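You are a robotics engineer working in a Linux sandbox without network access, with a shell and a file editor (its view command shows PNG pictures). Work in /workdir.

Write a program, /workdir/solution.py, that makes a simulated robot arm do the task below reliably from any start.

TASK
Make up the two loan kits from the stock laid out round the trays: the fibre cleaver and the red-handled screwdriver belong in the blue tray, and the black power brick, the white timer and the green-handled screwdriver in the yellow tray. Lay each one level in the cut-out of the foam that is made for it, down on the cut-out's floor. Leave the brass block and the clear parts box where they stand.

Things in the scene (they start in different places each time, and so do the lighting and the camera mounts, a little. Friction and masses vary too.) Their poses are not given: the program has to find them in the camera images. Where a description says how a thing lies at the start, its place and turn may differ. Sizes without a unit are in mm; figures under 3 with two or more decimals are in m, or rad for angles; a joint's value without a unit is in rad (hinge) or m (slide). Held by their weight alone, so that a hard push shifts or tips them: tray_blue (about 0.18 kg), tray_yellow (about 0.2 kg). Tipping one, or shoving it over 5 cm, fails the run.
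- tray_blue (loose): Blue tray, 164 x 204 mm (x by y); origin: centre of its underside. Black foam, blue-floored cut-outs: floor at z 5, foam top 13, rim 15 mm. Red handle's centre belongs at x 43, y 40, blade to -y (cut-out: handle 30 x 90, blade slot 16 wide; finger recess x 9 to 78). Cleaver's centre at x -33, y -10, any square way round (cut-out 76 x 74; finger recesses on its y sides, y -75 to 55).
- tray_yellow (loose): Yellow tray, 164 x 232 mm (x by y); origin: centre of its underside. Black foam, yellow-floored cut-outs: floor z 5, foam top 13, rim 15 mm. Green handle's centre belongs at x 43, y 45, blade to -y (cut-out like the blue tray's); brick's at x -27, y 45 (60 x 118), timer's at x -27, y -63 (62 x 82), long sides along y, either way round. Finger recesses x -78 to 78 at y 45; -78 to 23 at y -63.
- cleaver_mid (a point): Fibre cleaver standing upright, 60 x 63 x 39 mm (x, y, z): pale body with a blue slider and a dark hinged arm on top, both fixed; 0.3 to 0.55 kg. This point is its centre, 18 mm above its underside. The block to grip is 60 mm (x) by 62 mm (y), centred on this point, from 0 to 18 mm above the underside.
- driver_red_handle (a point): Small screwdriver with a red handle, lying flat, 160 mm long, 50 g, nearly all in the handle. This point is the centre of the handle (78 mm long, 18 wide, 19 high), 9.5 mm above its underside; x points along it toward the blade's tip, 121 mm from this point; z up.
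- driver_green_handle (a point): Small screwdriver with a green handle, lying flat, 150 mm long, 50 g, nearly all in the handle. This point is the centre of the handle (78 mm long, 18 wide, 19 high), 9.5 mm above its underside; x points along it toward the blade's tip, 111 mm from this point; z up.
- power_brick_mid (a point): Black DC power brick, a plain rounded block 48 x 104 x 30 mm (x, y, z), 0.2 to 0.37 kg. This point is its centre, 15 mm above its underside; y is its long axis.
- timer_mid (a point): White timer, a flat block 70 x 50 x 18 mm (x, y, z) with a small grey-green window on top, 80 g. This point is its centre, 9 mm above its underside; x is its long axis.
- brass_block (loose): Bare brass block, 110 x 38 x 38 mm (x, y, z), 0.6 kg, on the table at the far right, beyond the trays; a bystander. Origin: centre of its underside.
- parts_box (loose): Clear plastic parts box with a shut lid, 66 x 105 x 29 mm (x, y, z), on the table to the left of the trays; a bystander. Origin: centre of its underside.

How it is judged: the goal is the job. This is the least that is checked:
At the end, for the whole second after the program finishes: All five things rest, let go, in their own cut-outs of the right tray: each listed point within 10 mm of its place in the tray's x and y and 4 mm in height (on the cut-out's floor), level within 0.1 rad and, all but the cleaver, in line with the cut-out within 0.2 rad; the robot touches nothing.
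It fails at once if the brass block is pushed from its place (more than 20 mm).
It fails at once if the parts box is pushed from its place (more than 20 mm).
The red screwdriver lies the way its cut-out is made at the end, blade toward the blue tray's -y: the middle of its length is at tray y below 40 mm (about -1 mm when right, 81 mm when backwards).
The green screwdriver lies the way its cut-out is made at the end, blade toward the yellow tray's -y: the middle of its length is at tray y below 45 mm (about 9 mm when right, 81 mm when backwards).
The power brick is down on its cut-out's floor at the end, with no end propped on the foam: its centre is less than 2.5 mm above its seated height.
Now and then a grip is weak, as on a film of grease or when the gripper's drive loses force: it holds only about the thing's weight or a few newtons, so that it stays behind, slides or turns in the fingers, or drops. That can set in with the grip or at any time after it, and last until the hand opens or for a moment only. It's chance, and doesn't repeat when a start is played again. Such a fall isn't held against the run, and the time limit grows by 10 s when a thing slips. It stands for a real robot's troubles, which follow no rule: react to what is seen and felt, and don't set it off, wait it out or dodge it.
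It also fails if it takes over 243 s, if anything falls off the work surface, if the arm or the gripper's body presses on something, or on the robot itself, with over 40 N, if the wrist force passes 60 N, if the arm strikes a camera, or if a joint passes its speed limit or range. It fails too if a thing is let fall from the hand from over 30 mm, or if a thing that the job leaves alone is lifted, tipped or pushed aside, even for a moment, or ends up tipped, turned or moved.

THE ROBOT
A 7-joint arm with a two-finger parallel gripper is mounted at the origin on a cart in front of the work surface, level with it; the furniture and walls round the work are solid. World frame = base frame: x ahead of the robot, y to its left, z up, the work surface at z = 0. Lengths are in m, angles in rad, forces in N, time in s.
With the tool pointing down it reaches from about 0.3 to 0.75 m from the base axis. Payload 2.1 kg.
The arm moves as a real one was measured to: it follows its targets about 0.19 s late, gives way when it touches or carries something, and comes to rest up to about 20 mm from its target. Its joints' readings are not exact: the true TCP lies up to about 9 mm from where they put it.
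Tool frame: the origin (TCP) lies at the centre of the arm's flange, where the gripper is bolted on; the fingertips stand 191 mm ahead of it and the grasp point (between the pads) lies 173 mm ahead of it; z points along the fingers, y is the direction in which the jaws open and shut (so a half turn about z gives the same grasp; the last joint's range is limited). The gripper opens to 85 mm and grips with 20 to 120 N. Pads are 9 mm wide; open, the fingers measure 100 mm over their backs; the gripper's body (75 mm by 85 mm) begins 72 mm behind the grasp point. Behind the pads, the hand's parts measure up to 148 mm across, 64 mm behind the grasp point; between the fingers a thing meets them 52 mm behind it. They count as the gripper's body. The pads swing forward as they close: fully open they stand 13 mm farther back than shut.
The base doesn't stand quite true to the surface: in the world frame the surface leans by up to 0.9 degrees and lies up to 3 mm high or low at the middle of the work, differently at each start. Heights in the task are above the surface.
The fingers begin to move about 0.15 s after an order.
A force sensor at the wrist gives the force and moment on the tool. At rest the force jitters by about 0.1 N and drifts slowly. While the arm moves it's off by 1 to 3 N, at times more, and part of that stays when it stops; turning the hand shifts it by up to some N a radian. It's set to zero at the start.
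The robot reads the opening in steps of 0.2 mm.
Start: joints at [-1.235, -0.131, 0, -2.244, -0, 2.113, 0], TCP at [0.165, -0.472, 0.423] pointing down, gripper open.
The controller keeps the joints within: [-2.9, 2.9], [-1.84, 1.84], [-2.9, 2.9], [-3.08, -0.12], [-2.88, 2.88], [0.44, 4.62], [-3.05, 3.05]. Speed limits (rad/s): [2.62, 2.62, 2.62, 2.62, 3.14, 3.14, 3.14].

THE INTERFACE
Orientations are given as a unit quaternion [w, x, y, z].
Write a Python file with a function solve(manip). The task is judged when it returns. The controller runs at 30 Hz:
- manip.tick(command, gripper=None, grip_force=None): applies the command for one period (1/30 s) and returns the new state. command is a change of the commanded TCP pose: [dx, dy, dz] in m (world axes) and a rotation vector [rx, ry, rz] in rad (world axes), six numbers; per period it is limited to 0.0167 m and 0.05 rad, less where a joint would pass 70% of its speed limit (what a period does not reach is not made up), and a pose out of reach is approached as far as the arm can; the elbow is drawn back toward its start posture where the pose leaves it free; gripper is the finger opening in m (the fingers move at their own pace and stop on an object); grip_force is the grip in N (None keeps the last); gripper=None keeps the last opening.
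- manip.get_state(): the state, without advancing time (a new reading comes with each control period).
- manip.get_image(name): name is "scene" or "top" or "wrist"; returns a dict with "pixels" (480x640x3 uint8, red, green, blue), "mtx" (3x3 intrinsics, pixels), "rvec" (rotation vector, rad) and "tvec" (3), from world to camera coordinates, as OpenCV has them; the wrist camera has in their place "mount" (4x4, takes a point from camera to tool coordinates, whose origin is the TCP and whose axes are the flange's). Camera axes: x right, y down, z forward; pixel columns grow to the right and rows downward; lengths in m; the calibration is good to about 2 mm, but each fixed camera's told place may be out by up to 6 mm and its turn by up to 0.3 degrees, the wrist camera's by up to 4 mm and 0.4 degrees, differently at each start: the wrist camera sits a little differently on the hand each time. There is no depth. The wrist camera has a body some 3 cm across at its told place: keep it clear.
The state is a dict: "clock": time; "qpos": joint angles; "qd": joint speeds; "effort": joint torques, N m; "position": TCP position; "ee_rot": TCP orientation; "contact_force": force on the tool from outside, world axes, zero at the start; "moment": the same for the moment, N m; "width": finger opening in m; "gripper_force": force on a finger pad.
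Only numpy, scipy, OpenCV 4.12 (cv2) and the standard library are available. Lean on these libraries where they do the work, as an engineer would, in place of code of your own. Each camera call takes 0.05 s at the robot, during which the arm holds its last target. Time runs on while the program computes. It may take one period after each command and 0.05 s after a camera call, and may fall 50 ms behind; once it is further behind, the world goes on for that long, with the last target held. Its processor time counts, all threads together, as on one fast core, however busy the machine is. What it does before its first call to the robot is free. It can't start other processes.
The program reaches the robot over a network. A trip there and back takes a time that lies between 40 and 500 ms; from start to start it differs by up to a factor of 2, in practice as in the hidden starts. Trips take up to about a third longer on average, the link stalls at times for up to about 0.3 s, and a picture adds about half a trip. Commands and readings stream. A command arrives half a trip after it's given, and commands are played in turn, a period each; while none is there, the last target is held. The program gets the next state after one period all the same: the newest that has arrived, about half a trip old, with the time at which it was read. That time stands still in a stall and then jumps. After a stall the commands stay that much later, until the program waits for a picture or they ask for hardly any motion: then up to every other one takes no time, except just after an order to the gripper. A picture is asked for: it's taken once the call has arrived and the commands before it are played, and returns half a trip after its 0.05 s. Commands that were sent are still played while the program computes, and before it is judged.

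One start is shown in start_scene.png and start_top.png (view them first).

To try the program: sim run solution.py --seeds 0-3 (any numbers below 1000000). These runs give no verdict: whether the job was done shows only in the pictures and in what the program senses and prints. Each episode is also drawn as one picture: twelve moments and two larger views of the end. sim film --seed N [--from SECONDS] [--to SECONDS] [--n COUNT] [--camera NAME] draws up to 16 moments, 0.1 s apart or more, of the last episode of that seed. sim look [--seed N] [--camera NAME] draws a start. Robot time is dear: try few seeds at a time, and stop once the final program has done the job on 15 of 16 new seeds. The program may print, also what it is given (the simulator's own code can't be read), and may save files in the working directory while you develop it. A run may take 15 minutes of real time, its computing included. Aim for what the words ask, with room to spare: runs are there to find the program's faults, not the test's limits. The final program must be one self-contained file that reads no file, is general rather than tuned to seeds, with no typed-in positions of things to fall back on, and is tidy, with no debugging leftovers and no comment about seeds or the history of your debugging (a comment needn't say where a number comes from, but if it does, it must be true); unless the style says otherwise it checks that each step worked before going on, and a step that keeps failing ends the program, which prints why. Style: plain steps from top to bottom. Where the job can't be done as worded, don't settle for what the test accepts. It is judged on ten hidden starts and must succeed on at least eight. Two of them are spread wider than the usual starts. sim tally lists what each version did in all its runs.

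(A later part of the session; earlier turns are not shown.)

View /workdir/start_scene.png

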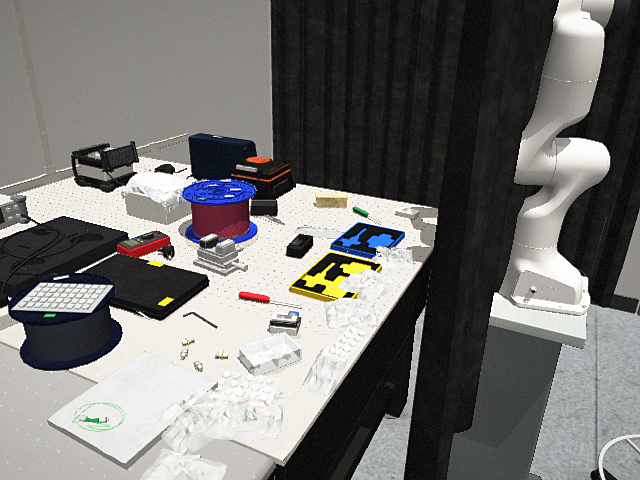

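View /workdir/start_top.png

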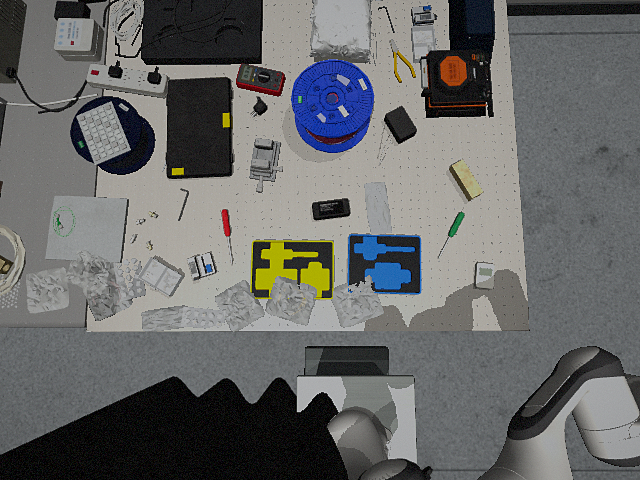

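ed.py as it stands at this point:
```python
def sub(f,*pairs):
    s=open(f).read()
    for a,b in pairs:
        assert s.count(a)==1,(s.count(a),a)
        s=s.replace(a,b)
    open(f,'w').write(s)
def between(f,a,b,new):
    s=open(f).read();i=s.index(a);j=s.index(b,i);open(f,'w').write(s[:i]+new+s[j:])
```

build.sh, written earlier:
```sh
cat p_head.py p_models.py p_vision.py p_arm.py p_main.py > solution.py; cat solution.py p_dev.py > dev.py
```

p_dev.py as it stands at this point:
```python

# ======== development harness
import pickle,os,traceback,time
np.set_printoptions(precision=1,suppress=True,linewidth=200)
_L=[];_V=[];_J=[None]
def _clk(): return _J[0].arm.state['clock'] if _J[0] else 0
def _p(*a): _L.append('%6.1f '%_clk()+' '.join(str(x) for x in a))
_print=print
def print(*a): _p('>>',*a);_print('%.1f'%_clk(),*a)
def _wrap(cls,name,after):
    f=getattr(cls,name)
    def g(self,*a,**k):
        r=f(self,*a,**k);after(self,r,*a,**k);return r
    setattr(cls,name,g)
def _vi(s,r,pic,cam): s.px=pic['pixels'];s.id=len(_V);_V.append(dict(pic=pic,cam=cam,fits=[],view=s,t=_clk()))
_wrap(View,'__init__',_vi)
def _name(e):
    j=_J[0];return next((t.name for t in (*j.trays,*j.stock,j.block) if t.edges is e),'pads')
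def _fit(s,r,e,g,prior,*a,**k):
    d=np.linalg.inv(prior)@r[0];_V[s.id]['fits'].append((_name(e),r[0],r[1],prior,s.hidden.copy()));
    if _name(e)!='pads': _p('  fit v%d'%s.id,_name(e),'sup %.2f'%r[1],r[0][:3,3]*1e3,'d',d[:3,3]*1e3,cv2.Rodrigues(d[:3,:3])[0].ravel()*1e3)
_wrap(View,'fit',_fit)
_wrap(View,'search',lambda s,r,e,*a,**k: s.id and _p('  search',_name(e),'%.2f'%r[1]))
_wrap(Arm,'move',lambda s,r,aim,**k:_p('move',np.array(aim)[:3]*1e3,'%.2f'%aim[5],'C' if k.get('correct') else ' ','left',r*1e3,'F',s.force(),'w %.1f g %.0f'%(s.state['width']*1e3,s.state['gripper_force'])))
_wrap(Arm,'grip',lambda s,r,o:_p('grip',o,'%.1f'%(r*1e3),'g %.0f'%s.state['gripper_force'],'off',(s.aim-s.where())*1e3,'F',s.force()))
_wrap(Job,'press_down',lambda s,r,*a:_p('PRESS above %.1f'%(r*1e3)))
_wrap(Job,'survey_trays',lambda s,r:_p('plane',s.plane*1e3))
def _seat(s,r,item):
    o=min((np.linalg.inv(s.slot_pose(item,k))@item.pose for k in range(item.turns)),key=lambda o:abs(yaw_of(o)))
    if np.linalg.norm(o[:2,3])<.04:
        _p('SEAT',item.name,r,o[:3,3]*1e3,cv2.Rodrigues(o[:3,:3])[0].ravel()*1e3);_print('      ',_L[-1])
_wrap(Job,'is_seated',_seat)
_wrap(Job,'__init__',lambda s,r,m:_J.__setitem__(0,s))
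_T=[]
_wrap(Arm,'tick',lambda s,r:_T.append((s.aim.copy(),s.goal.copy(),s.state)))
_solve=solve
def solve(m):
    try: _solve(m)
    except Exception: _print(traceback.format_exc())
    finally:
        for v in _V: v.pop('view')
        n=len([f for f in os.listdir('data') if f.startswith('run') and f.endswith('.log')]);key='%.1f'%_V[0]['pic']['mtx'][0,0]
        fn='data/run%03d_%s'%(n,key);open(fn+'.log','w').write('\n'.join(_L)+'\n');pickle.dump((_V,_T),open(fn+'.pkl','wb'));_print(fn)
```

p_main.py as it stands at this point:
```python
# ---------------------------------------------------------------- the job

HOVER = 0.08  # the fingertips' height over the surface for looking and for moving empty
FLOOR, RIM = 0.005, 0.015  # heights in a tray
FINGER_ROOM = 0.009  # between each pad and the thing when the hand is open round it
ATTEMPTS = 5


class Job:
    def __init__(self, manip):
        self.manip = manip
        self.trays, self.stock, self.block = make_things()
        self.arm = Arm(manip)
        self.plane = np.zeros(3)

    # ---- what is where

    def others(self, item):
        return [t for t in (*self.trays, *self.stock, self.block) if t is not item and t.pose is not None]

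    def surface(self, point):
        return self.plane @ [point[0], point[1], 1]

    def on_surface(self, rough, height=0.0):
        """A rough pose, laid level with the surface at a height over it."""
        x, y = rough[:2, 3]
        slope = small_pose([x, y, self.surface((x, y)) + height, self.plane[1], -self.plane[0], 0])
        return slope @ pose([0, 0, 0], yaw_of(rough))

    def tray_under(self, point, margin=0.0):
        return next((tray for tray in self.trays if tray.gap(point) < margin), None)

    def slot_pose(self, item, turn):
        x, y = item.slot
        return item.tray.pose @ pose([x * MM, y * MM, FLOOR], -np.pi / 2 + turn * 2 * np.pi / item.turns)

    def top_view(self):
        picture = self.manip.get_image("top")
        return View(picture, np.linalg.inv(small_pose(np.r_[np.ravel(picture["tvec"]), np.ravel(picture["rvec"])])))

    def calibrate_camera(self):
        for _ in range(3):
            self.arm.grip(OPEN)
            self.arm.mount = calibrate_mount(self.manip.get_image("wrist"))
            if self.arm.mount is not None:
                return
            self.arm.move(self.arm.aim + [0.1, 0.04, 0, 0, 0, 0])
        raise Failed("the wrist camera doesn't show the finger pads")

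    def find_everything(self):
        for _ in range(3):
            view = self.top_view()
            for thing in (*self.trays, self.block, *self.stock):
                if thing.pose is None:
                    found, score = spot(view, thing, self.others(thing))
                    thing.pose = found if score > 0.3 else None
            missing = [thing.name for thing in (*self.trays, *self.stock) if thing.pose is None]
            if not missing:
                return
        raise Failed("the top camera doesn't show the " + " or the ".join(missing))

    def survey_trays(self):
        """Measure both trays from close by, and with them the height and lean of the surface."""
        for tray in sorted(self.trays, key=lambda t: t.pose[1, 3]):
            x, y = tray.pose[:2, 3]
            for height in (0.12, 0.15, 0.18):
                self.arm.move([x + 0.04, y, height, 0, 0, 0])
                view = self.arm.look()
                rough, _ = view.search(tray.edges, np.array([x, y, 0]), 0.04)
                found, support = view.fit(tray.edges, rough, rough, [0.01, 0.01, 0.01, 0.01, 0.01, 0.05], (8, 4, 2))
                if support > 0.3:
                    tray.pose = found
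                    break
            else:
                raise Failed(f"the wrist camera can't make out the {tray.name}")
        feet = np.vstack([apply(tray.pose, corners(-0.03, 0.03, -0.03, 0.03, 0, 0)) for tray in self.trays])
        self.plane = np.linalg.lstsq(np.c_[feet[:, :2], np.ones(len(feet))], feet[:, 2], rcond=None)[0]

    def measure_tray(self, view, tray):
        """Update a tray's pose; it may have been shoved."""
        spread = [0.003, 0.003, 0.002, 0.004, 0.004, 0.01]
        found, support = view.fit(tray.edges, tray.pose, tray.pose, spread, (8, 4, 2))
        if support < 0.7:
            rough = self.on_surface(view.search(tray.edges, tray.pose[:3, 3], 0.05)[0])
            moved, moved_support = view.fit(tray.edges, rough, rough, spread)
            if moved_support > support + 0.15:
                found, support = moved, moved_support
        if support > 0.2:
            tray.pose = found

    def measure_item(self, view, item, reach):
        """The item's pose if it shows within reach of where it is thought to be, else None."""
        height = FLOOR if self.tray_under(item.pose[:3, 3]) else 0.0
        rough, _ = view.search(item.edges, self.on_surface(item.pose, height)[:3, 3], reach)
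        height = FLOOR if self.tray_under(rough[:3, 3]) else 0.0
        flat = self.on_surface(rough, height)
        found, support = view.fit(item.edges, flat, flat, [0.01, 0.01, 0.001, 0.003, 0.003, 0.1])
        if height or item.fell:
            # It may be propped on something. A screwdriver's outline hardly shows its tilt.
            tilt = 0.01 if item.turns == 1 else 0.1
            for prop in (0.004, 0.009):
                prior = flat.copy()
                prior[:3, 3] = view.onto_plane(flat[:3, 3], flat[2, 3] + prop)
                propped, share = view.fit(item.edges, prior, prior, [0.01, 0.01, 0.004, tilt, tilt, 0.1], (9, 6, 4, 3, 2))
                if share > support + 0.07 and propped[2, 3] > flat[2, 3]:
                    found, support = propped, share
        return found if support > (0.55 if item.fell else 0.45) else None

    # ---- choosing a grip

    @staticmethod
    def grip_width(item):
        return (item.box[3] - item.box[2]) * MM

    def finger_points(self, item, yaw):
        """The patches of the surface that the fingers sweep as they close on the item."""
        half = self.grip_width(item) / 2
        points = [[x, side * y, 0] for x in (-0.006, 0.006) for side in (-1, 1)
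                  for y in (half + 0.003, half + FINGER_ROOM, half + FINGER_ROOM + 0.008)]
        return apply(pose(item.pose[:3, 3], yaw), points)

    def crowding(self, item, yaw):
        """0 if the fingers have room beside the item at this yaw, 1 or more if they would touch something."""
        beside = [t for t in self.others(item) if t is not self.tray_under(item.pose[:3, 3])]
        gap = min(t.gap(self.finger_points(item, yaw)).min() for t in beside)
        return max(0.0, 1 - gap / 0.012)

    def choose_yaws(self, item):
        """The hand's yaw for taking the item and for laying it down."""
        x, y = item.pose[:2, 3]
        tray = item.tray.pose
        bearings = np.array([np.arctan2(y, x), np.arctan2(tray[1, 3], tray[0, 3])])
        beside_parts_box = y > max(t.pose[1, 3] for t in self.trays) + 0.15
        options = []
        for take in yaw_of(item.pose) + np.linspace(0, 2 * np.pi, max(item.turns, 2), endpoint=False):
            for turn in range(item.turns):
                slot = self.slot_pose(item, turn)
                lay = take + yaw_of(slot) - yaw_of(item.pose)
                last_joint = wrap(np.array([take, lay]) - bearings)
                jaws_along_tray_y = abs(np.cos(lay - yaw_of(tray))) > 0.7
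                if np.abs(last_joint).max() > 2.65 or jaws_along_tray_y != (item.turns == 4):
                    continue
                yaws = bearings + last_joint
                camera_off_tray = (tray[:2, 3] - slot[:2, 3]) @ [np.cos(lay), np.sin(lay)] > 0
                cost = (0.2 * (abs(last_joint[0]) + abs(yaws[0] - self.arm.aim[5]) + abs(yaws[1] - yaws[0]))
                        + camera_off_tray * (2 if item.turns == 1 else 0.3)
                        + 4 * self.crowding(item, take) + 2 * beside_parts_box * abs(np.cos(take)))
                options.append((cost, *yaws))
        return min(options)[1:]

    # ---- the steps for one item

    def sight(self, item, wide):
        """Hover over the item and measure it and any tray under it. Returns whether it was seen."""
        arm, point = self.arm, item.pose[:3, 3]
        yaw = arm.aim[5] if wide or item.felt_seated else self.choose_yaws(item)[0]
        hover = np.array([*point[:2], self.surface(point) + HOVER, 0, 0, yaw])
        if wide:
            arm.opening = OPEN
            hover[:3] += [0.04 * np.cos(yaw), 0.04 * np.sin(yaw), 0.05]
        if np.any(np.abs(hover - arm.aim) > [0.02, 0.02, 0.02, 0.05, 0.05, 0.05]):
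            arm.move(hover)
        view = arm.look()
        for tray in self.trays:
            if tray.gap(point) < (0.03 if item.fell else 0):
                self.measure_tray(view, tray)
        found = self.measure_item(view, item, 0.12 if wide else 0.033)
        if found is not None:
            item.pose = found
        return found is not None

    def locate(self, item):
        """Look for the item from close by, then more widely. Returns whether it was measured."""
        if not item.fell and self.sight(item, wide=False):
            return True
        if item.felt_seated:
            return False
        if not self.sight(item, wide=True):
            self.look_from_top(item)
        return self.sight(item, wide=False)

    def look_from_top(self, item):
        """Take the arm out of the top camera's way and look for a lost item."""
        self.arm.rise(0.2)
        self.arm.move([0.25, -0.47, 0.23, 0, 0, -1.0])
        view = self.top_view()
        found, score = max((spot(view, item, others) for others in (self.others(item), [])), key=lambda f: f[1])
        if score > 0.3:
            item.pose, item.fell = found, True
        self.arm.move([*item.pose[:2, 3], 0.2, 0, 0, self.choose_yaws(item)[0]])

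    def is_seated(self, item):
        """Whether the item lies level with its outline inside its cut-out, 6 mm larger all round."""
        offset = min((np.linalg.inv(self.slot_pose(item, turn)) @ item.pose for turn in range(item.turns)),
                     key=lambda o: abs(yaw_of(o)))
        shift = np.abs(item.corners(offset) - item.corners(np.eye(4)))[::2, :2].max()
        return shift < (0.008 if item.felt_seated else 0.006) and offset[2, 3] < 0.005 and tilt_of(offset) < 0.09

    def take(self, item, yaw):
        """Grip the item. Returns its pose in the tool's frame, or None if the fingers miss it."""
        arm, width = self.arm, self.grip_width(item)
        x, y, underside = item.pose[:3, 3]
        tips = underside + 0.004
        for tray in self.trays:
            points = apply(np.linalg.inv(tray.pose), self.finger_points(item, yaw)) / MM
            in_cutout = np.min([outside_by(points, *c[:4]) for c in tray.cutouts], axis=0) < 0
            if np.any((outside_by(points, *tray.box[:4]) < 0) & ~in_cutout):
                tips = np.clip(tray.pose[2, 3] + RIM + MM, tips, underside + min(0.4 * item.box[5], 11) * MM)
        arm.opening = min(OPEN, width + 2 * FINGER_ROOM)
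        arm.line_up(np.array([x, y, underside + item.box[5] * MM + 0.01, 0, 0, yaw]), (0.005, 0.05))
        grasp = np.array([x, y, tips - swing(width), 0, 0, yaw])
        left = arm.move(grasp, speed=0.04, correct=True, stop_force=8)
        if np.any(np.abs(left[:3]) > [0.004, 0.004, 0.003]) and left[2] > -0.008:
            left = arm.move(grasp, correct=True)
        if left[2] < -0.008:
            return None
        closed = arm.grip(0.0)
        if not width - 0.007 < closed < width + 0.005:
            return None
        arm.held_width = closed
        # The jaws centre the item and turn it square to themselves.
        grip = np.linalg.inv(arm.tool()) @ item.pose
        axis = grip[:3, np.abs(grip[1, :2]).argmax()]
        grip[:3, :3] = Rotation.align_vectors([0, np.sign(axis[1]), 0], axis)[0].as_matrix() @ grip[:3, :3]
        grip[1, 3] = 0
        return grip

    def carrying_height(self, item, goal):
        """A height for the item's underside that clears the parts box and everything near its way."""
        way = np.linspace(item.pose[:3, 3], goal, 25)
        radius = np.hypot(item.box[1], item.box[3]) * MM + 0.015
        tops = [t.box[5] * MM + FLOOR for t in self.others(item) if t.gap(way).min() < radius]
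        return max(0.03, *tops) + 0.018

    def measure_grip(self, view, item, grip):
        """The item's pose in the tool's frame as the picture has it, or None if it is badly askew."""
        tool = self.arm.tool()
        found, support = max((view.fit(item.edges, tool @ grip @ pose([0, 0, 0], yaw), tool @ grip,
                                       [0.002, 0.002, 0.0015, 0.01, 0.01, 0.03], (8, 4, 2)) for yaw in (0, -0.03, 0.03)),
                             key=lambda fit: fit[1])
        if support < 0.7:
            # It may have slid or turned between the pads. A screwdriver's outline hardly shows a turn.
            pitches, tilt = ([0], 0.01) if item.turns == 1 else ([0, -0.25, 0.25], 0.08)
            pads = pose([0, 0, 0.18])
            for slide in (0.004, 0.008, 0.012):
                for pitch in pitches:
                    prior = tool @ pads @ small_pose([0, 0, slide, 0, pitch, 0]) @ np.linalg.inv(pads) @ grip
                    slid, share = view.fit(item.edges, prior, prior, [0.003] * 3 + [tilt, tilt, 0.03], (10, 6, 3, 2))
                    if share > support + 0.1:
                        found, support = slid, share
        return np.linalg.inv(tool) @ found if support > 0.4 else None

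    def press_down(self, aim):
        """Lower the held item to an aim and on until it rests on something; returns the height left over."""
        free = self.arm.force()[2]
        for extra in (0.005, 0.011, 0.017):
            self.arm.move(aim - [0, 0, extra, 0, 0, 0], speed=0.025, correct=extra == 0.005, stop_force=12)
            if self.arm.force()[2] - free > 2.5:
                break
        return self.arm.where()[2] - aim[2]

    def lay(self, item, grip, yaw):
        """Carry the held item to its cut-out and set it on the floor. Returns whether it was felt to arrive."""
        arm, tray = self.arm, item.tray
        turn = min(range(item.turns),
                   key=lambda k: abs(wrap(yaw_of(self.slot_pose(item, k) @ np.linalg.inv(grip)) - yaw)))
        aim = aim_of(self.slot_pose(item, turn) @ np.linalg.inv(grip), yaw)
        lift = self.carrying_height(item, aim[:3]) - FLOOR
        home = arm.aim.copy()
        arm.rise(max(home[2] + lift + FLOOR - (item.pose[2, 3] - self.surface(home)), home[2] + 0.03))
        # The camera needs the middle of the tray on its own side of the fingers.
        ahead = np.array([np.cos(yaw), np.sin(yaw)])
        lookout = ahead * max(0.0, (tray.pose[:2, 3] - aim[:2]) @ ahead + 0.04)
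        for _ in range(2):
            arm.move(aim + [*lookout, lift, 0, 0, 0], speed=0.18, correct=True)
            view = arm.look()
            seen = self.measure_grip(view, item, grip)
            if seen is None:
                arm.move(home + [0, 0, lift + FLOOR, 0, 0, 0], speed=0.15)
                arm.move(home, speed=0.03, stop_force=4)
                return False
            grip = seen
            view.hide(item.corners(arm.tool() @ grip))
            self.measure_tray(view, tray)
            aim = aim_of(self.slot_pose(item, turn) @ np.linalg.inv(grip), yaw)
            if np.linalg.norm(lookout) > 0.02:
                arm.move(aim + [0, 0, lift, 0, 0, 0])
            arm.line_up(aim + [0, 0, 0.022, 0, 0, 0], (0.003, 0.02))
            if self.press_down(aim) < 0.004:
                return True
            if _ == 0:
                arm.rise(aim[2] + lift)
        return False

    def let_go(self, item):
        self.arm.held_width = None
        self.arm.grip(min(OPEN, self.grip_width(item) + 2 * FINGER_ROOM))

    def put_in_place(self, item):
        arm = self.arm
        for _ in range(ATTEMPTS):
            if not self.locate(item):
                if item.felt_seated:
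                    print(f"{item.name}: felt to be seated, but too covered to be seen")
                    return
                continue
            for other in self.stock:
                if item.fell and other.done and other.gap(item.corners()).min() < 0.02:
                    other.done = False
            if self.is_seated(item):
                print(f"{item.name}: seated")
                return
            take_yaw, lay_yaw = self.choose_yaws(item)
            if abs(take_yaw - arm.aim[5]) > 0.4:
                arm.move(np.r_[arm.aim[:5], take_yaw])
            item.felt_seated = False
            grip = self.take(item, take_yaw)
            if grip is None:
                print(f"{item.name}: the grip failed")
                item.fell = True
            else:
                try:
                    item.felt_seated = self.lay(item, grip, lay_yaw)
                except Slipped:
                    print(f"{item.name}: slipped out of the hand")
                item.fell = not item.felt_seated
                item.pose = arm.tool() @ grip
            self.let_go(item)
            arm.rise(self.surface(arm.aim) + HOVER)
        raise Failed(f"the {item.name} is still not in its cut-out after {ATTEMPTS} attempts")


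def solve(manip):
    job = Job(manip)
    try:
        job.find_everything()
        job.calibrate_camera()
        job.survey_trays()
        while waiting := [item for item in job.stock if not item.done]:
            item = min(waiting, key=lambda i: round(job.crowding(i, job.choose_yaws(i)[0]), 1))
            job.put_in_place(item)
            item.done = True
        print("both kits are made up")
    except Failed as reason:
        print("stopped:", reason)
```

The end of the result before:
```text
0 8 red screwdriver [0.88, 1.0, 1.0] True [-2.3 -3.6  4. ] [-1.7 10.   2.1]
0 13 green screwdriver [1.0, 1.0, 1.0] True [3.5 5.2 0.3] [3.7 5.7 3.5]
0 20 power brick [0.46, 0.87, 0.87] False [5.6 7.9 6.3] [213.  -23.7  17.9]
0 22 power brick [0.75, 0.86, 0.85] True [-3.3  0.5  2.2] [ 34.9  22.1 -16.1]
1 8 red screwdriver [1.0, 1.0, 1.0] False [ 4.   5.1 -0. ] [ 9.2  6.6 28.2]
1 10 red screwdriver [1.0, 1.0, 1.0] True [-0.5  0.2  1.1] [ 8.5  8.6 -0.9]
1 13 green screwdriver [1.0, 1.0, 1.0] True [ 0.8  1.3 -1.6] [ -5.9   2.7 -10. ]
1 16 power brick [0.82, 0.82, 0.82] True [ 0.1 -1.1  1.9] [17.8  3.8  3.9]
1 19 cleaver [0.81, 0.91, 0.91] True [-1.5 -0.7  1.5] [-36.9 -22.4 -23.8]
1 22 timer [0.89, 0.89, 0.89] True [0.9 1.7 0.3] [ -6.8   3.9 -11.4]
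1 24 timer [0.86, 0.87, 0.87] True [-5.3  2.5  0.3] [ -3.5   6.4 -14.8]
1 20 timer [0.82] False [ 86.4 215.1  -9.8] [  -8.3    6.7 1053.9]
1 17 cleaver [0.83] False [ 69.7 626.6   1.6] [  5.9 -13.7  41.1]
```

```bash
cd /workdir; sed -i "s/key='%.1f'%_V\[0\]\['pic'\]\['mtx'\]\[0,0\]/key='%d'%(_V[0]['pic']['pixels'].sum()%10000)/" p_dev.py; sh build.sh; time sim run dev.py --seeds 2-4; ls data; grep -v "fit v\|search" data/run002*.log
```

```text
seed 2: ran (142.67 s, 2.98 s of it while the program computed)
  peaks (forces smoothed over 0.04 s; joint_speed as a share of its limit): {'wrist_N': 11.98, 'joint_speed': 0.5}
  printed:
             38.8 SEAT red screwdriver True [-0.   2.6  0. ] [ -1.5   4.1 -11.4]
    38.8 red screwdriver: seated
             62.2 SEAT green screwdriver True [ 2.5  3.1 -0.2] [ 9.7  6.2 -3. ]
    62.2 green screwdriver: seated
             87.4 SEAT power brick True [ 2.3 -0.   1.4] [-36.7 -23.    0.4]
    87.4 power brick: seated
            113.0 SEAT cleaver True [-1.1 -3.6  1.6] [4.6 0.5 1.7]
    113.0 cleaver: seated
            140.7 SEAT timer True [ 1.2 -0.7 -1.1] [ 6.6  6.5 17.3]
    140.7 timer: seated
    140.7 both kits are made up
    data/run002_6356
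seed 3: ran (143.07 s, 4.05 s of it while the program computed)
  peaks (forces smoothed over 0.04 s; joint_speed as a share of its limit): {'wrist_N': 14.48, 'joint_speed': 0.47}
  printed:
             39.6 SEAT red screwdriver True [ 1.8  1.2 -0.5] [ 9.5 -1.  -1.2]
    39.6 red screwdriver: seated
             64.1 SEAT green screwdriver True [ 1.3  0.6 -0.3] [-1.6 -1.4 17.7]
    64.1 green screwdriver: seated
             88.0 SEAT power brick True [ 2.  -2.   1.7] [9.3 5.6 7.4]
    88.0 power brick: seated
            114.7 SEAT cleaver True [ 0.8 -3.4  2.6] [ 5.9 -2.9 -2.1]
    114.7 cleaver: seated
            141.2 SEAT timer True [1.2 1.8 1.1] [-3.5  4.4  4.4]
    141.2 timer: seated
    141.2 both kits are made up
    data/run004_3075
seed 4: ran (149.25 s, 3.88 s of it while the program computed)
  peaks (forces smoothed over 0.04 s; joint_speed as a share of its limit): {'wrist_N': 13.36, 'joint_speed': 0.54}
  printed:
             40.8 SEAT red screwdriver True [ 2.1  0.6 -1.1] [10.9  2.4  5.1]
    40.8 red screwdriver: seated
             68.2 SEAT green screwdriver True [-0.5  0.8 -1. ] [-2.  -1.6 -8.6]
    68.2 green screwdriver: seated
             94.7 SEAT power brick True [1.1 0.9 1.3] [-11.7  -6.8   3.3]
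    94.7 power brick: seated
            122.4 SEAT cleaver True [3.9 2.5 1.2] [-28.5 -21.9  -6.9]
    122.4 cleaver: seated
            147.4 SEAT timer True [ 1.8  0.8 -0.2] [-6.2  3.8 -0.9]
    147.4 timer: seated
    147.4 both kits are made up
    data/run003_2698
seed 2 drawn, picture: /workdir/pics/film_7_2.png
seed 3 drawn, picture: /workdir/pics/film_7_3.png
seed 4 drawn, picture: /workdir/pics/film_7_4.png
3 run
M.pkl
R.pkl
id0.npy
id1.npy
probe.pkl
probe2.pkl
run000_482.4.log
run000_482.4.pkl
run001_482.4.log
run001_482.4.pkl
run002_6356.log
run002_6356.pkl
run003_2698.log
run003_2698.pkl
run004_3075.log
run004_3075.pkl
   1.9 grip 0.085 85.5 g 0 off [ 0.   0.  -0.   0.   0.1  0. ] F [ 0.  -0.1  0. ]
   6.3 move [ 426. -290.  120.] 0.00   left [  2.5  -6.5   3.3 -14.1  11.5  12.9] F [-0.3  1.8  0.1] w 85.0 g 0
  10.6 move [500.  20. 120.] 0.00   left [  6.6  -1.5   0.7 -10.    8.    4. ] F [-0.2  1.7 -0.1] w 85.0 g 0
  11.5 plane [10.3  5.1 -3. ]
  14.8 move [ 650.  -302.    82.1] 0.11   left [ 2.6 -0.8  3.4 11.5 -0.1  4.5] F [-0.4  2.1 -0. ] w 85.0 g 0
  17.8 move [ 650.5 -309.5   30.9] 0.15 C left [ 1.4  0.3 -0.1  1.8 -7.3 -1.3] F [-0.5  1.9  0. ] w 35.9 g 0
  19.4 move [ 650.5 -309.5    6.1] 0.15 C left [ 1.  -0.3  1.4 -0.7 -3.2 -0.4] F [-0.4  1.9  0.1] w 35.9 g 0
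  20.4 grip 0.0 15.1 g 62 off [ 0.2  0.1  0.7  0.  -1.  -0.2] F [-1.1  2.3  1.7]
  22.2 move [ 650.5 -309.5   68.3] 0.15   left [-3.4  1.4  2.6  1.8  5.7 -0.2] F [-0.3  1.7 -0.2] w 17.2 g 21
  25.8 move [507.6  49.7  68. ] 1.47 C left [ -1.1  -0.9   1.3 -13.9 -10.8  -2.4] F [-2.4  1.9 -0.2] w 17.2 g 21
  28.4 move [507.5  49.   34.1] 1.47 C left [ 3.5 -0.1 -3.  -8.5  1.8 -3.2] F [-2.5  1.8 -0.3] w 17.2 g 21
  29.8 move [507.5  49.   32.1] 1.47 C left [ 3.5  0.4 -1.6  0.6  1.9 -2.6] F [-2.6  1.9 -0.4] w 17.2 g 21
  31.3 move [507.5  49.   30.1] 1.47 C left [-0.3  1.2 -0.1  5.4  1.  -3.3] F [-2.5  1.8 -0.6] w 17.2 g 21
  33.3 move [507.5  49.    7.1] 1.47 C left [-0.2 -1.2 -2.6 -4.7  0.8 12.6] F [-2.9  1.7  0.9] w 17.2 g 22
  34.6 move [507.5  49.    1.1] 1.47   left [-2.8 -1.6 -7.6 -4.   7.9 12.9] F [-2.6  2.   3.7] w 17.4 g 22
  34.6 PRESS above -3.4
  35.8 grip 0.036000000000000004 35.9 g 2 off [-4.1 -1.4 -6.4 -3.5 10.8 12.9] F [-3.1  1.7  3.9]
  37.9 move [507.5  49.   82.5] 1.47   left [-4.6 -0.8  1.7 -4.6  6.9 17.6] F [-2.2  1.9  0.1] w 35.9 g 0
  38.8 SEAT red screwdriver True [-0.   2.6  0. ] [ -1.5   4.1 -11.4]
  38.8 >> red screwdriver: seated
  41.9 move [534.  220.   83.6] -0.01   left [-5.2  1.4  0.1  5.4 20.1 -1.7] F [-0.6  1.8 -0.1] w 35.9 g 0
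  44.8 move [536.3 216.   34.1] 0.00 C left [ 2.4 -1.   0.6  2.6 -9.4 13.9] F [-0.3  2.   0.1] w 35.9 g 0
  46.4 move [536.3 216.    9.3] 0.00 C left [-0.1 -0.6 -0.1 -2.2 -0.8  2.2] F [-0.3  1.7 -0. ] w 35.9 g 0
  47.5 grip 0.0 15.1 g 62 off [-0.8 -1.1 -0.7 -3.7  0.9  2.2] F [-0.2  1.7 -0.4]
  49.3 move [536.3 216.   60.8] 0.00   left [-3.  -3.1  3.2 -8.8  4.5  1.9] F [-0.3  1.8 -0.7] w 15.1 g 62
  53.2 move [ 421.9 -247.8   57.2] 1.70 C left [ 6.7 -5.8 -5.4 -9.2 -8.1  0.2] F [-2.7  1.7 -0.5] w 15.1 g 62
  56.1 move [ 423.7 -245.3   31.1] 1.71 C left [-2.7  0.5  2.6 -7.2 -7.3 -7.1] F [-2.8  1.7 -0.3] w 15.1 g 62
  58.1 move [ 423.7 -245.3    4.1] 1.71 C left [-3.8  1.7 -5.1 -0.1  1.6  6.1] F [-3.5  2.2  2.5] w 15.1 g 62
  58.1 PRESS above 0.1
  59.3 grip 0.036000000000000004 35.9 g 0 off [-3.   1.7 -2.6 -0.4  0.2  6.3] F [-2.8  1.9 -0. ]
  61.3 move [ 423.7 -245.3   80.1] 1.71   left [-3.6  2.1  0.4  3.6  5.8  0.7] F [-2.8  1.6 -0.2] w 35.9 g 0
  62.2 SEAT green screwdriver True [ 2.5  3.1 -0.2] [ 9.7  6.2 -3. ]
  62.2 >> green screwdriver: seated
  65.4 move [594. -28.  83.] 1.41   left [-0.2  3.4 -0.4  2.3  6.6 -1.5] F [-2.6  2.2 -0.1] w 35.9 g 0
  68.0 move [593.5 -33.5  41.7] 1.46 C left [ 1.9  0.5  1.4  4.4 -9.3  7.6] F [-2.3  2.  -0. ] w 66.0 g 0
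  69.9 move [593.5 -33.5   3.1] 1.46 C left [-0.1  2.1 -1.7  7.3  0.3 -5. ] F [-2.5  2.   0.2] w 66.0 g 0
  70.9 grip 0.0 45.8 g 65 off [-0.8  1.9 -2.3  6.8  2.1 -5.2] F [-3.   1.9  2.2]
  72.7 move [593.5 -33.5  52.3] 1.46   left [-2.5  0.8  5.1 -1.1  2.3  2.3] F [-2.6  2.3 -3.2] w 45.8 g 64
  75.7 move [ 354.5 -258.5   51.1] 1.71 C left [ -1.4  -3.3   0.1 -18.6 -11.7   5.1] F [-2.8  1.9 -2.9] w 45.8 g 64
  78.5 move [ 355.3 -257.3   27.5] 1.71 C left [ 3.7 -0.5 -3.1  9.  -2.4 -7. ] F [-2.5  1.6 -3. ] w 45.8 g 64
  80.0 move [ 355.3 -257.3   25.5] 1.71 C left [ 2.6 -2.  -1.2  2.9  0.8 -0. ] F [-2.7  1.6 -3. ] w 45.8 g 64
  81.5 move [ 355.3 -257.3   23.5] 1.71 C left [-0.1  0.1 -0.1  0.4 -0.   0.1] F [-2.7  1.8 -2.9] w 45.8 g 64
  83.3 move [ 355.3 -257.3    0.5] 1.71 C left [-1.1  0.8 -6.5  2.9  4.4  0.5] F [-4.   2.9  2.1] w 45.8 g 65
  83.3 PRESS above 1.5
  84.5 grip 0.066 66.0 g 0 off [-2.4  1.6 -4.9  4.2  7.1  0.8] F [-2.8  1.7 -0. ]
  86.5 move [ 355.3 -257.3   79.3] 1.71   left [-8.8  0.  -2.  -4.4 21.  -6.5] F [-2.5  1.8 -0.2] w 66.0 g 0
  87.4 SEAT power brick True [ 2.3 -0.   1.4] [-36.7 -23.    0.4]
  87.4 >> power brick: seated
  90.9 move [ 572.  -418.    80.7] -0.13   left [-5.2  5.3 -2.6 19.5 17.9 -8.6] F [-0.2  1.7  0.2] w 66.0 g 0
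  93.8 move [ 568.6 -426.8   50.5] -0.19 C left [ 0.  -1.3 -0.5 -7.4  0.5  3. ] F [-0.2  1.6  0. ] w 80.0 g 0
  96.0 move [ 568.6 -426.8    0. ] -0.19 C left [ 1.2 -0.3 -0.1 -1.2 -2.7 -7.5] F [-0.2  1.5  0.3] w 80.0 g 0
  97.1 grip 0.0 58.7 g 69 off [  0.3   0.2  -1.    0.3  -0.4 -10.5] F [ 0.1  1.5 -0.7]
  98.9 move [ 568.6 -426.8   47.2] -0.19   left [ -0.5   2.    8.4   4.5  -3.8 -11.8] F [-0.2  1.6 -3.6] w 58.7 g 69
 102.6 move [496.2   1.9  49.3] -0.07 C left [ -0.3   2.2  -0.4  -1.  -15.5   8.3] F [-0.1  1.7 -3.6] w 58.7 g 69
 105.5 move [421.6   6.8  49.4] -0.06   left [  1.6   2.3  -2.6   3.2 -17.7  14.2] F [-0.2  1.7 -3.6] w 58.7 g 69
 107.1 move [421.6   6.8  28.4] -0.06 C left [ 3.   0.1 -2.1 -0.5  3.7  2.1] F [-0.1  2.  -3.3] w 58.7 g 69
 109.1 move [421.6   6.8   1.4] -0.06 C left [ 1.6 -0.1 -6.5 -1.8  6.3  2.5] F [-1.2  1.8  0.6] w 58.7 g 69
 109.1 PRESS above 1.5
 110.1 grip 0.08 80.0 g 0 off [-1.   0.  -6.9 -1.3 12.1  2.6] F [-0.4  1.7 -0. ]
 112.0 move [421.6   6.8  81.4] -0.06   left [-5.1  1.3 -4.3  3.4 18.8  1.3] F [-0.   1.6 -0. ] w 80.0 g 0
 113.0 SEAT cleaver True [-1.1 -3.6  1.6] [4.6 0.5 1.7]
 113.0 >> cleaver: seated
 117.5 move [564.  370.   84.7] 0.08   left [ -5.2   4.2  -3.4   9.6  26.2 -10.9] F [-0.4  2.1  0. ] w 80.0 g 0
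 120.2 move [566.3 364.8  31.9] 0.12 C left [  3.7  -2.8   1.1  -4.7 -11.7  -0.1] F [-0.5  1.8  0.2] w 68.0 g 0
 121.9 move [566.3 364.8   4.9] 0.12 C left [-1.7  2.5 -1.3  0.9  1.4  4.1] F [-0.4  2.   0.1] w 68.0 g 0
 122.9 grip 0.0 47.1 g 65 off [-3.2  2.1 -2.6  1.   6.1  3.6] F [-0.2  2.  -0.5]
 124.8 move [566.3 364.8  67.7] 0.12   left [-5.2  1.5  0.9  1.1 10.1  4.3] F [-0.4  1.8 -1.2] w 47.1 g 65
 130.4 move [ 368.6 -365.7   65. ] -1.44 C left [  4.6  -4.2  -2.   -2.4 -12.9 -13.2] F [-0.3 -0.1 -0.8] w 47.1 g 65
 133.7 move [ 366.2 -367.2   24.9] -1.42 C left [ 0.8 -0.6 -0.9 -1.6 -4.4 -1.3] F [-0.1 -0.1 -0.7] w 47.1 g 65
 135.7 move [ 366.2 -367.2   -2.1] -1.42 C left [ 0.7  0.3 -4.7 -0.   0.3 -9.8] F [-0.3  0.   1.4] w 47.1 g 66
 136.9 move [ 366.2 -367.2   -8.1] -1.42   left [  0.4   0.5 -10.6  -0.2   1.6 -15.8] F [-1.2  1.2  5. ] w 47.1 g 66
 136.9 PRESS above -0.4
 138.0 grip 0.068 68.0 g 1 off [  0.5   0.8  -4.8   1.8   2.  -16.7] F [-0.7  0.6  2.5]
 139.9 move [ 366.2 -367.2   78.9] -1.42   left [-2.7  2.5 -0.2  8.9  2.3  1.6] F [-0.1 -0.4 -0.1] w 68.0 g 0
 140.7 SEAT timer True [ 1.2 -0.7 -1.1] [ 6.6  6.5 17.3]
 140.7 >> timer: seated
 140.7 >> both kits are made up

real	4m6.564s
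user	0m0.035s
sys	0m0.009s
```

View /workdir/pics/film_7_2.png

```bash
cd /workdir; grep -h "PRESS\|grip 0.0 " data/run00[34]*.log; grep -h "fit" data/run00[234]*.log | grep -v tray | awk '{k=$3;if(k!=p)print;p=k}'; python3 - <<'E'
import pickle,glob
V,T=pickle.load(open(glob.glob('data/run002*.pkl')[0],'rb'))
for a,g,s in T[::2]:
    if 19.5<s['clock']<23: print(round(s['clock'],2),round(s['position'][2]*1e3,1),round(s['width']*1e3,1),round(s['gripper_force'],1),s['contact_force'][2].round(1))
E
```

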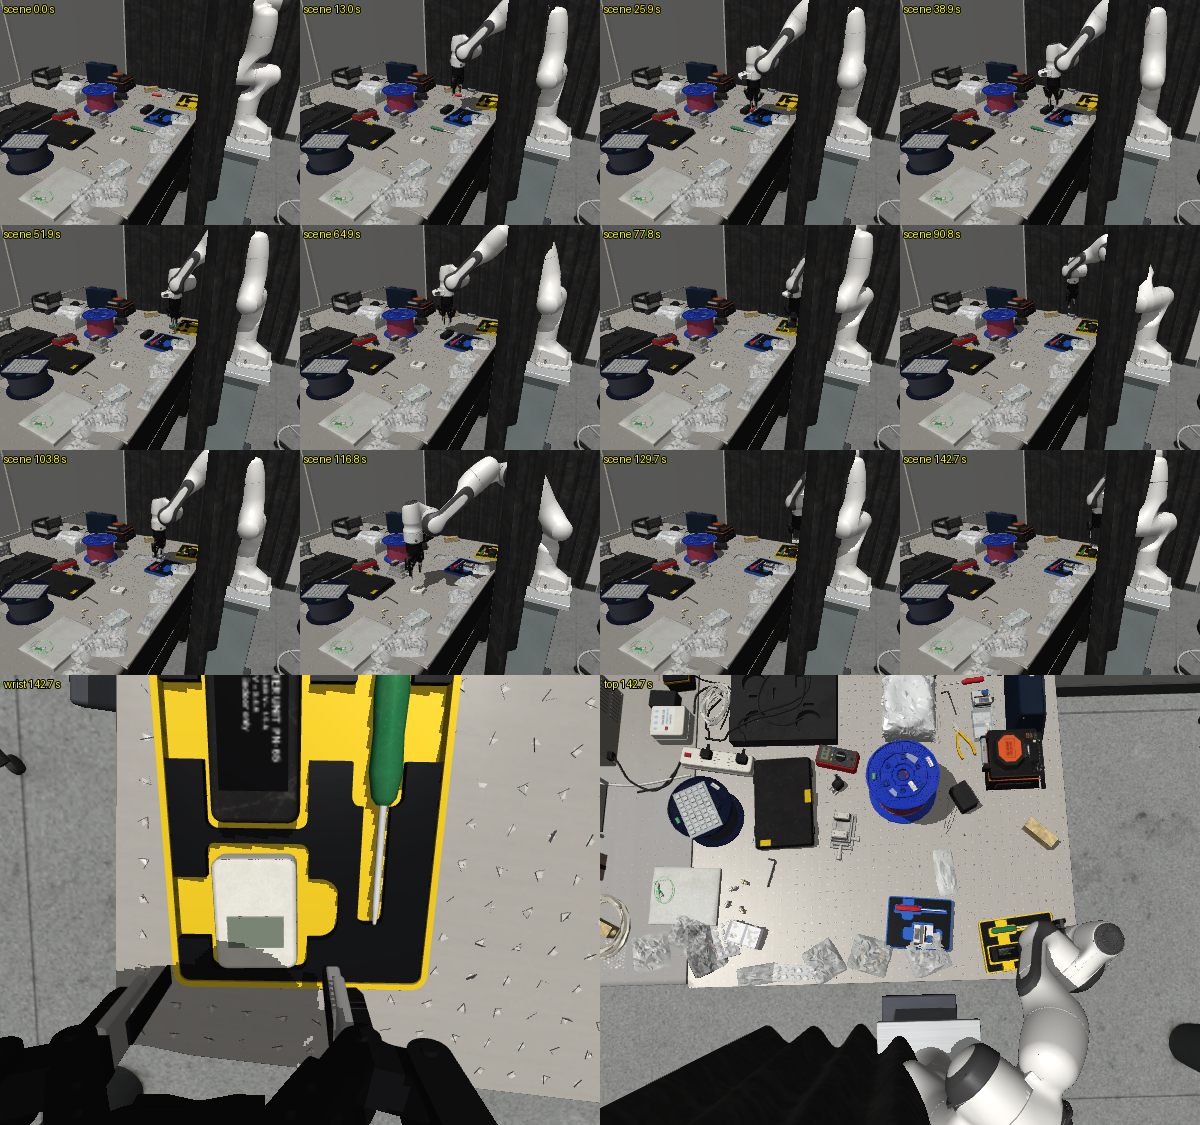

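```text
  24.0 grip 0.0 15.1 g 62 off [ 0.  -0.3  0.1 -2.2 -0.9 -6.5] F [ 2.2 -1.2 -0.3]
  36.9 PRESS above -1.3
  50.8 grip 0.0 15.1 g 62 off [-1.8  2.5  0.4 -0.5 -0.7  0.2] F [ 3.8 -1.4 -0.6]
  64.4 PRESS above -1.3
  78.6 grip 0.0 45.8 g 64 off [ -1.7   0.8  -0.5   1.2   2.4 -11.7] F [ 5.7  2.9 -1.2]
  90.6 PRESS above 2.6
 103.9 grip 0.0 56.8 g 69 off [-3.3 -0.5 -0.9  7.   5.9 -5.6] F [5.3 3.2 3. ]
 118.3 PRESS above 2.4
 131.6 grip 0.0 47.3 g 64 off [-1.3  0.6 -0.3  0.1  4.   1.8] F [ 5.3  0.1 -0.5]
 143.3 PRESS above 0.4
  23.3 grip 0.0 15.1 g 62 off [ 0.3  1.2  0.5  2.3 -5.2 -0.3] F [-1.3  0.3 -0.6]
  35.6 PRESS above 1.7
  49.4 grip 0.0 14.9 g 62 off [-1.  -0.6 -0.5  0.7  0.9 13.8] F [-1.6 -0.3 -0.3]
  60.0 PRESS above 2.6
  73.2 grip 0.0 45.8 g 65 off [ 0.6  1.7 -2.4  0.   4.6 -2.3] F [-2.6 -2.4  1.8]
  82.2 PRESS above 3.5
  98.5 grip 0.0 58.6 g 70 off [-2.1  2.6 -1.2  1.4 -0.9 -9.1] F [-1.8  0.7  0.6]
 110.9 PRESS above 1.6
 124.1 grip 0.0 46.8 g 64 off [-2.8  0.7 -2.9  5.4  3.7 -4.7] F [-0.3  0.6 -0.7]
 137.4 PRESS above -4.3
  15.7   fit v4 red screwdriver sup 0.87 [ 650.5 -309.5    1.9] d [-0.5  0.1 -0.2] [ 0.  -0.6  3.3]
  26.8   fit v5 red screwdriver sup 0.93 [509.2  51.1  62.2] d [-1.6  0.2 -0.8] [ 0.   1.9 -1.9]
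  38.8   fit v6 red screwdriver sup 1.00 [505.4  51.4   7.8] d [ 0.9 -0.4  0.3] [ 0.   1.5 14.8]
  42.9   fit v7 green screwdriver sup 0.88 [536.3 216.    5.1] d [ 0.7 -0.5  1.5] [ 0.   0.4 13.2]
  54.2   fit v8 green screwdriver sup 0.95 [ 415.4 -242.5   57.3] d [ 0.1  0.1 -0.1] [-0.1  4.1  0.4]
  62.2   fit v9 green screwdriver sup 0.98 [ 427.1 -249.5    4.3] d [ 0.1 -0.6 -0.8] [ 0.   0.1 11.3]
  66.4   fit v10 power brick sup 1.00 [593.5 -33.5   1.7] d [ 0.4  0.6 -1.2] [ 6.7 -0.7 -3.2]
  76.7   fit v11 power brick sup 0.89 [ 355.  -252.1   49.2] d [0.9 0.9 2. ] [22.3 12.8 -6.1]
  87.4   fit v12 power brick sup 0.83 [ 354.9 -256.6    3.6] d [ 0.2  0.1 -0.8] [-1.3 -3.8 27.7]
  91.8   fit v13 cleaver sup 0.92 [ 568.6 -426.8    1.5] d [-0.5  0.1  0.8] [-3.7  0.9 11.8]
 103.5   fit v14 cleaver sup 0.83 [497.4  -0.6  49.1] d [ 0.5  0.6 -0.8] [-0.8 16.4 -8. ]
 113.0   fit v15 cleaver sup 0.91 [421.2   5.8   8.1] d [-0.6  0.3  1.8] [ -1.4  -0.4 -14.2]
 118.5   fit v16 timer sup 0.91 [566.3 364.8   3.9] d [ 0.7 -0.8 -0.8] [-1.7 -0.4 41.8]
 131.4   fit v17 timer sup 0.99 [ 365.4 -355.5   66.2] d [-1.6  0.   3.9] [  7.3  -0.4 -17.1]
 140.7   fit v18 timer sup 0.95 [ 364.5 -365.1    2.3] d [ 0.5  0.7 -1.6] [ -1.6   0.7 -25.5]
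  19.1   fit v4 red screwdriver sup 0.84 [ 627.8 -326.6    9.7] d [ 0.3 -0.3 -1.2] [-0. -1.  8.]
  30.3   fit v5 red screwdriver sup 0.93 [ 432.8 -138.4   66.6] d [-1.1  0.4 -1.9] [ -0.1   5.7 -11.4]
  40.8   fit v6 red screwdriver sup 1.00 [ 436.5 -136.8   11.7] d [-1.1  0.1 -1.5] [0.  0.2 6.4]
  46.0   fit v7 green screwdriver sup 0.81 [596.4 372.5   7.1] d [-0.4  0.   2. ] [0. 1. 7.]
  56.7   fit v8 green screwdriver sup 0.93 [622.8 212.9  65.9] d [ 0.5  0.3 -0.6] [ -0.3   5.5 -11.8]
  68.2   fit v9 green screwdriver sup 1.00 [622.4 213.1  11.2] d [ 0.2 -0.1 -0.3] [  0.    1.1 -17.1]
  72.2   fit v10 power brick sup 0.98 [620.8 -46.    7.3] d [-0.   0.3 -1.3] [ -7.4  -1.2 -11.6]
  84.3   fit v11 power brick sup 0.86 [554.6 203.5  54.2] d [ 0.3 -0.9  1.5] [-22.6 -17.2  -6.5]
  94.7   fit v12 power brick sup 0.84 [553.  206.2  13. ] d [ 1.3 -0.1  1.9] [-8.1 -3.7 14.4]
  98.5   fit v13 cleaver sup 0.87 [446.5 389.3   7.6] d [-0.7 -2.1  3.5] [  0.9  -2.  -17.3]
 111.3   fit v14 cleaver sup 0.78 [ 428.3 -178.7   63.5] d [-0.4 -0.   1.8] [-10.3  -1.2  -0.2]
 122.4   fit v15 cleaver sup 0.82 [ 361.5 -186.    14.4] d [ 0.1 -1.   1.2] [-1.3 -0.4 22.9]
 126.5   fit v16 timer sup 0.89 [ 466.1 -396.3    6.7] d [ 1.6  0.2 -3.9] [ -2.    1.1 -27.6]
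 138.2   fit v17 timer sup 0.89 [563.   97.8  64.4] d [-0.3 -0.   3. ] [ 1.1  5.2 -0.5]
 147.4   fit v18 timer sup 0.92 [562.   96.1  11.5] d [ 0.2  0.4 -0.6] [ 0.8 -1.3  4.5]
  18.2   fit v4 red screwdriver sup 1.00 [611.7 327.3   5.8] d [ 1.3 -0.1  2.5] [  0.    0.8 -11.8]
  29.6   fit v5 red screwdriver sup 0.91 [452.4 -72.6  50.7] d [ 0.3 -0.1  0.7] [ 0.1  0.5 -8.1]
  39.6   fit v6 red screwdriver sup 1.00 [457.  -76.3   3.4] d [-0.1 -0.7 -0.8] [ 0.   0.1 20.4]
  44.3   fit v7 green screwdriver sup 0.91 [ 607.2 -287.6    3. ] d [-0.2  0.2 -0.6] [ 0.  -1.  -0.4]
  56.3   fit v8 green screwdriver sup 0.93 [621.7 202.3  66. ] d [-1.2 -0.1  1.3] [-0.   1.1  3.5]
  64.1   fit v9 green screwdriver sup 1.00 [624.1 205.1   9. ] d [-0.4 -0.2  0.2] [ 0.   0.  -9.9]
  68.0   fit v10 power brick sup 0.93 [417.7 399.4   1.1] d [ 0.6 -0.2  3.5] [-1.1 -2.1 -0.3]
  78.7   fit v11 power brick sup 0.83 [546.4 211.5  51.9] d [-0.5 -0.9  1.9] [-16.1 -10.6   1.4]
  88.0   fit v12 power brick sup 0.82 [555.8 214.6   9.2] d [-0.4 -0.9  2.4] [ 1.1  2.1 -2.9]
  93.1   fit v13 cleaver sup 0.97 [ 405.9 -330.2   -0.5] d [0.3 0.8 1.7] [-2.9  4.1 27.2]
 104.0   fit v14 cleaver sup 0.90 [ 450.5 -124.6   43.2] d [-0.3  0.8 -0.7] [  1.5   8.2 -11.1]
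 114.7   fit v15 cleaver sup 0.96 [ 380.8 -131.1    4.5] d [-0.1  0.5  2.5] [  0.8   1.5 -38.2]
 118.9   fit v16 timer sup 0.81 [614.3 -31.7   2.4] d [ 0.9  1.  -1.2] [ -0.2   1.1 -36.2]
 129.6   fit v17 timer sup 0.97 [548.5 106.   49.5] d [-0.4  0.1  1.3] [15.8  0.  -5.3]
 141.2   fit v18 timer sup 0.97 [545.7 102.7   7.6] d [-0.   0.6  1.1] [  2.8  -0.4 -22.8]
19.52 195.8 35.9 0.0 0.2
19.61 195.8 35.9 0.0 0.1
19.68 195.8 35.9 0.0 0.0
19.8 195.8 35.9 0.0 0.2
19.86 195.8 35.9 0.0 0.0
19.93 195.8 35.9 0.0 0.0
19.99 195.8 35.9 0.0 0.1
20.02 195.8 35.9 0.0 0.3
20.09 195.8 33.5 0.0 0.2
20.14 195.8 26.3 0.0 0.0
20.21 195.8 16.6 31.8 9.9
20.27 196.6 15.1 62.0 -0.2
20.4 196.5 15.1 62.1 -0.3
20.48 196.5 17.4 20.3 -0.4
20.54 196.5 17.4 20.4 -0.7
20.61 196.5 17.4 20.4 -0.5
20.68 196.5 17.4 20.4 -0.6
20.74 196.5 17.4 20.4 -0.5
20.8 196.5 17.4 20.4 -0.4
20.87 196.5 17.4 20.4 -0.5
20.92 196.5 17.4 20.4 -0.6
20.98 196.5 17.4 20.4 -0.5
21.06 196.5 17.4 20.4 -0.5
21.12 196.5 17.4 20.4 -0.5
21.19 196.5 17.2 21.0 -0.7
21.26 196.7 17.2 21.2 -1.0
21.32 197.9 17.2 21.2 -1.0
21.39 200.9 17.2 21.2 -1.7
21.46 205.6 17.2 21.2 -1.5
21.52 211.2 17.2 21.2 -1.7
21.58 218.7 17.2 21.2 -1.1
21.67 228.9 17.2 21.2 -0.0
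21.73 236.8 17.2 21.2 0.6
21.8 243.9 17.2 21.2 -0.7
21.87 249.7 17.2 21.2 0.4
21.93 253.8 17.2 21.2 0.1
21.98 255.8 17.2 21.2 -0.0
22.05 256.7 17.2 21.2 -0.1
22.13 256.6 17.2 21.2 -0.3
22.2 256.6 17.2 21.2 -0.6
22.24 256.6 17.2 21.2 -0.5
22.31 256.6 17.2 21.2 -0.5
22.38 256.6 17.2 21.2 -0.6
22.44 256.6 17.2 21.2 -0.6
22.51 256.6 17.2 21.2 -0.3
22.55 256.5 17.2 21.2 -0.7
22.62 256.6 17.2 21.2 -0.5
22.71 256.6 17.2 21.2 -0.4
22.77 256.6 17.2 21.2 -0.4
22.88 256.6 17.2 21.2 -0.6
22.94 256.6 17.2 21.2 -0.6
22.98 256.5 17.2 21.2 -0.3
```

```bash
cd /workdir; python3 - <<'E'
from ed import *
sub('p_main.py',("if np.abs(last_joint).max() > 2.65 or jaws_along","if jaws_along"),
("""                        + camera_off_tray * (2 if item.turns == 1 else 0.3)
""","""                        + camera_off_tray * (2 if item.turns == 1 else 0.3)
                        + 40 * max(0.0, np.abs(last_joint).max() - 2.6)
"""),("self.press_down(aim) < 0.004:","self.press_down(aim) < 0.0045:"),
("""        for _ in range(2):
            arm.move(aim + [*lookout""","""        for retry in (False, True):
            if retry:
                arm.rise(aim[2] + lift)
            arm.move(aim + [*lookout"""),("""            if _ == 0:
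                arm.rise(aim[2] + lift)
""",""))
between('p_main.py','    def put_in_place','\n\ndef solve','''    def transfer(self, item):
        """One attempt at taking a located item to its cut-out. Ends with the hand empty and clear."""
        arm = self.arm
        take_yaw, lay_yaw = self.choose_yaws(item)
        if abs(take_yaw - arm.aim[5]) > 0.3:
            arm.move(np.r_[arm.aim[:5], take_yaw])
        item.felt_seated = False
        grip = self.take(item, take_yaw)
        if grip is None:
            print(f"{item.name}: the grip failed")
        else:
            try:
                item.felt_seated = self.lay(item, grip, lay_yaw)
            except Slipped:
                print(f"{item.name}: slipped out of the hand")
            item.pose = arm.tool() @ grip
        item.fell = not item.felt_seated
        self.let_go(item)
        arm.rise(self.surface(arm.aim) + HOVER)

    def put_in_place(self, item):
        for attempts_left in range(ATTEMPTS, -1, -1):
            seen = self.locate(item)
            if seen and item.fell:
                for other in self.stock:  # whatever it fell against is checked again
                    other.done &= other.gap(item.corners()).min() > 0.02
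            if self.is_seated(item) if seen else item.felt_seated:
                print(f"{item.name}: seated" + ("" if seen else " by feel; too covered to be seen"))
                return
            if seen and attempts_left:
                self.transfer(item)
        raise Failed(f"the {item.name} " + ("won't go into its cut-out" if seen else "can't be found"))
''')
E
cat > p_inj.py <<'E'

# ======== forced drops: (item, distance from its slot at which the fingers loosen, ticks loose)
_PLANS=[[('red screwdriver',.09,8),('power brick',.07,8),('cleaver',.004,8)],
        [('green screwdriver',.03,8),('timer',.10,8),('cleaver',.13,8)],
        [('timer',.035,8),('power brick',.17,8),('red screwdriver',.004,8)],
        [('cleaver',.05,8),('power brick',.03,8),('green screwdriver',.16,8)]]
_cur=[None];_pl=[None];_n=[0]
_lay=Job.lay
def _l(s,item,*a): _cur[0]=item;return _lay(s,item,*a)
Job.lay=_l
_tk=Arm.tick
def _t(s):
    if _pl[0] is None:
        k=int(_V[0]['pic']['pixels'].sum()%4) if _V else 0
        k=len([f for f in os.listdir('data') if f.startswith('inj')]);open('data/inj%d_%d'%(k,_V[0]['pic']['pixels'].sum()),'w').close()
        _pl[0]=list(_PLANS[k%4]);_print('plan',_pl[0])
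    it=_cur[0]
    if s.held_width and it and not _n[0]:
        for p in _pl[0]:
            if p[0]==it.name and s.aim[2]>.04 and np.linalg.norm(_J[0].slot_pose(it,0)[:2,3]-s.aim[:2])<max(p[1],.007):
                _pl[0].remove(p);_n[0]=p[2];s.opening=s.held_width+.007;_p('INJECT',p)
    elif _n[0]:
        _n[0]-=1
        if not _n[0]: s.opening=0.0
    _tk(s)
Arm.tick=_t
E
echo 'cat dev.py p_inj.py > drops.py' >> build.sh; sh build.sh; sim run drops.py --seeds 66; sim run drops.py --seeds 26
```

```text
seed 66: ran (205.84 s, 4.44 s of it while the program computed)
  peaks (forces smoothed over 0.04 s; joint_speed as a share of its limit): {'wrist_N': 11.98, 'joint_speed': 0.54}
  printed:
    plan [('red screwdriver', 0.09, 8), ('power brick', 0.07, 8), ('cleaver', 0.004, 8)]
    24.9 red screwdriver: slipped out of the hand
             53.3 SEAT red screwdriver True [ 2.7  0.4 -1.2] [ 8.3  8.7 -9.3]
    53.3 red screwdriver: seated
             81.1 SEAT green screwdriver True [ 1.3  1.5 -1.6] [-3.7  2.6  8.1]
    81.1 green screwdriver: seated
    93.8 power brick: slipped out of the hand
            102.8 SEAT power brick False [19.  31.9 12.7] [320.1 -61.8 344.3]
            124.1 SEAT power brick True [3.7 2.7 1.4] [19.4  3.8  2.8]
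    124.1 power brick: seated
            127.3 SEAT green screwdriver True [ 3.3  0.9 -2.1] [-7.2  2.  32.4]
    127.3 green screwdriver: seated
    144.6 cleaver: slipped out of the hand
            154.0 SEAT cleaver False [-13.2  -0.7   6.9] [  0.8 150.9 127. ]
            178.0 SEAT cleaver True [ 4.3 -0.4  2.4] [13.  -7.3 -7.3]
    178.0 cleaver: seated
            203.7 SEAT timer True [ 2.3 -2.3  0.4] [-6.1  3.8 -3. ]
    203.7 timer: seated
    203.7 both kits are made up
    data/run005_3360
seed 66 drawn, picture: /workdir/pics/film_8_66.png
1 run
seed 26: ran (5.54 s, 1.71 s of it while the program computed)
  peaks (forces smoothed over 0.04 s; joint_speed as a share of its limit): {'wrist_N': 0.05, 'joint_speed': 0.0}
  printed:
    0.0 stopped: the top camera doesn't show the blue tray
    data/run006_9366
1 run
```

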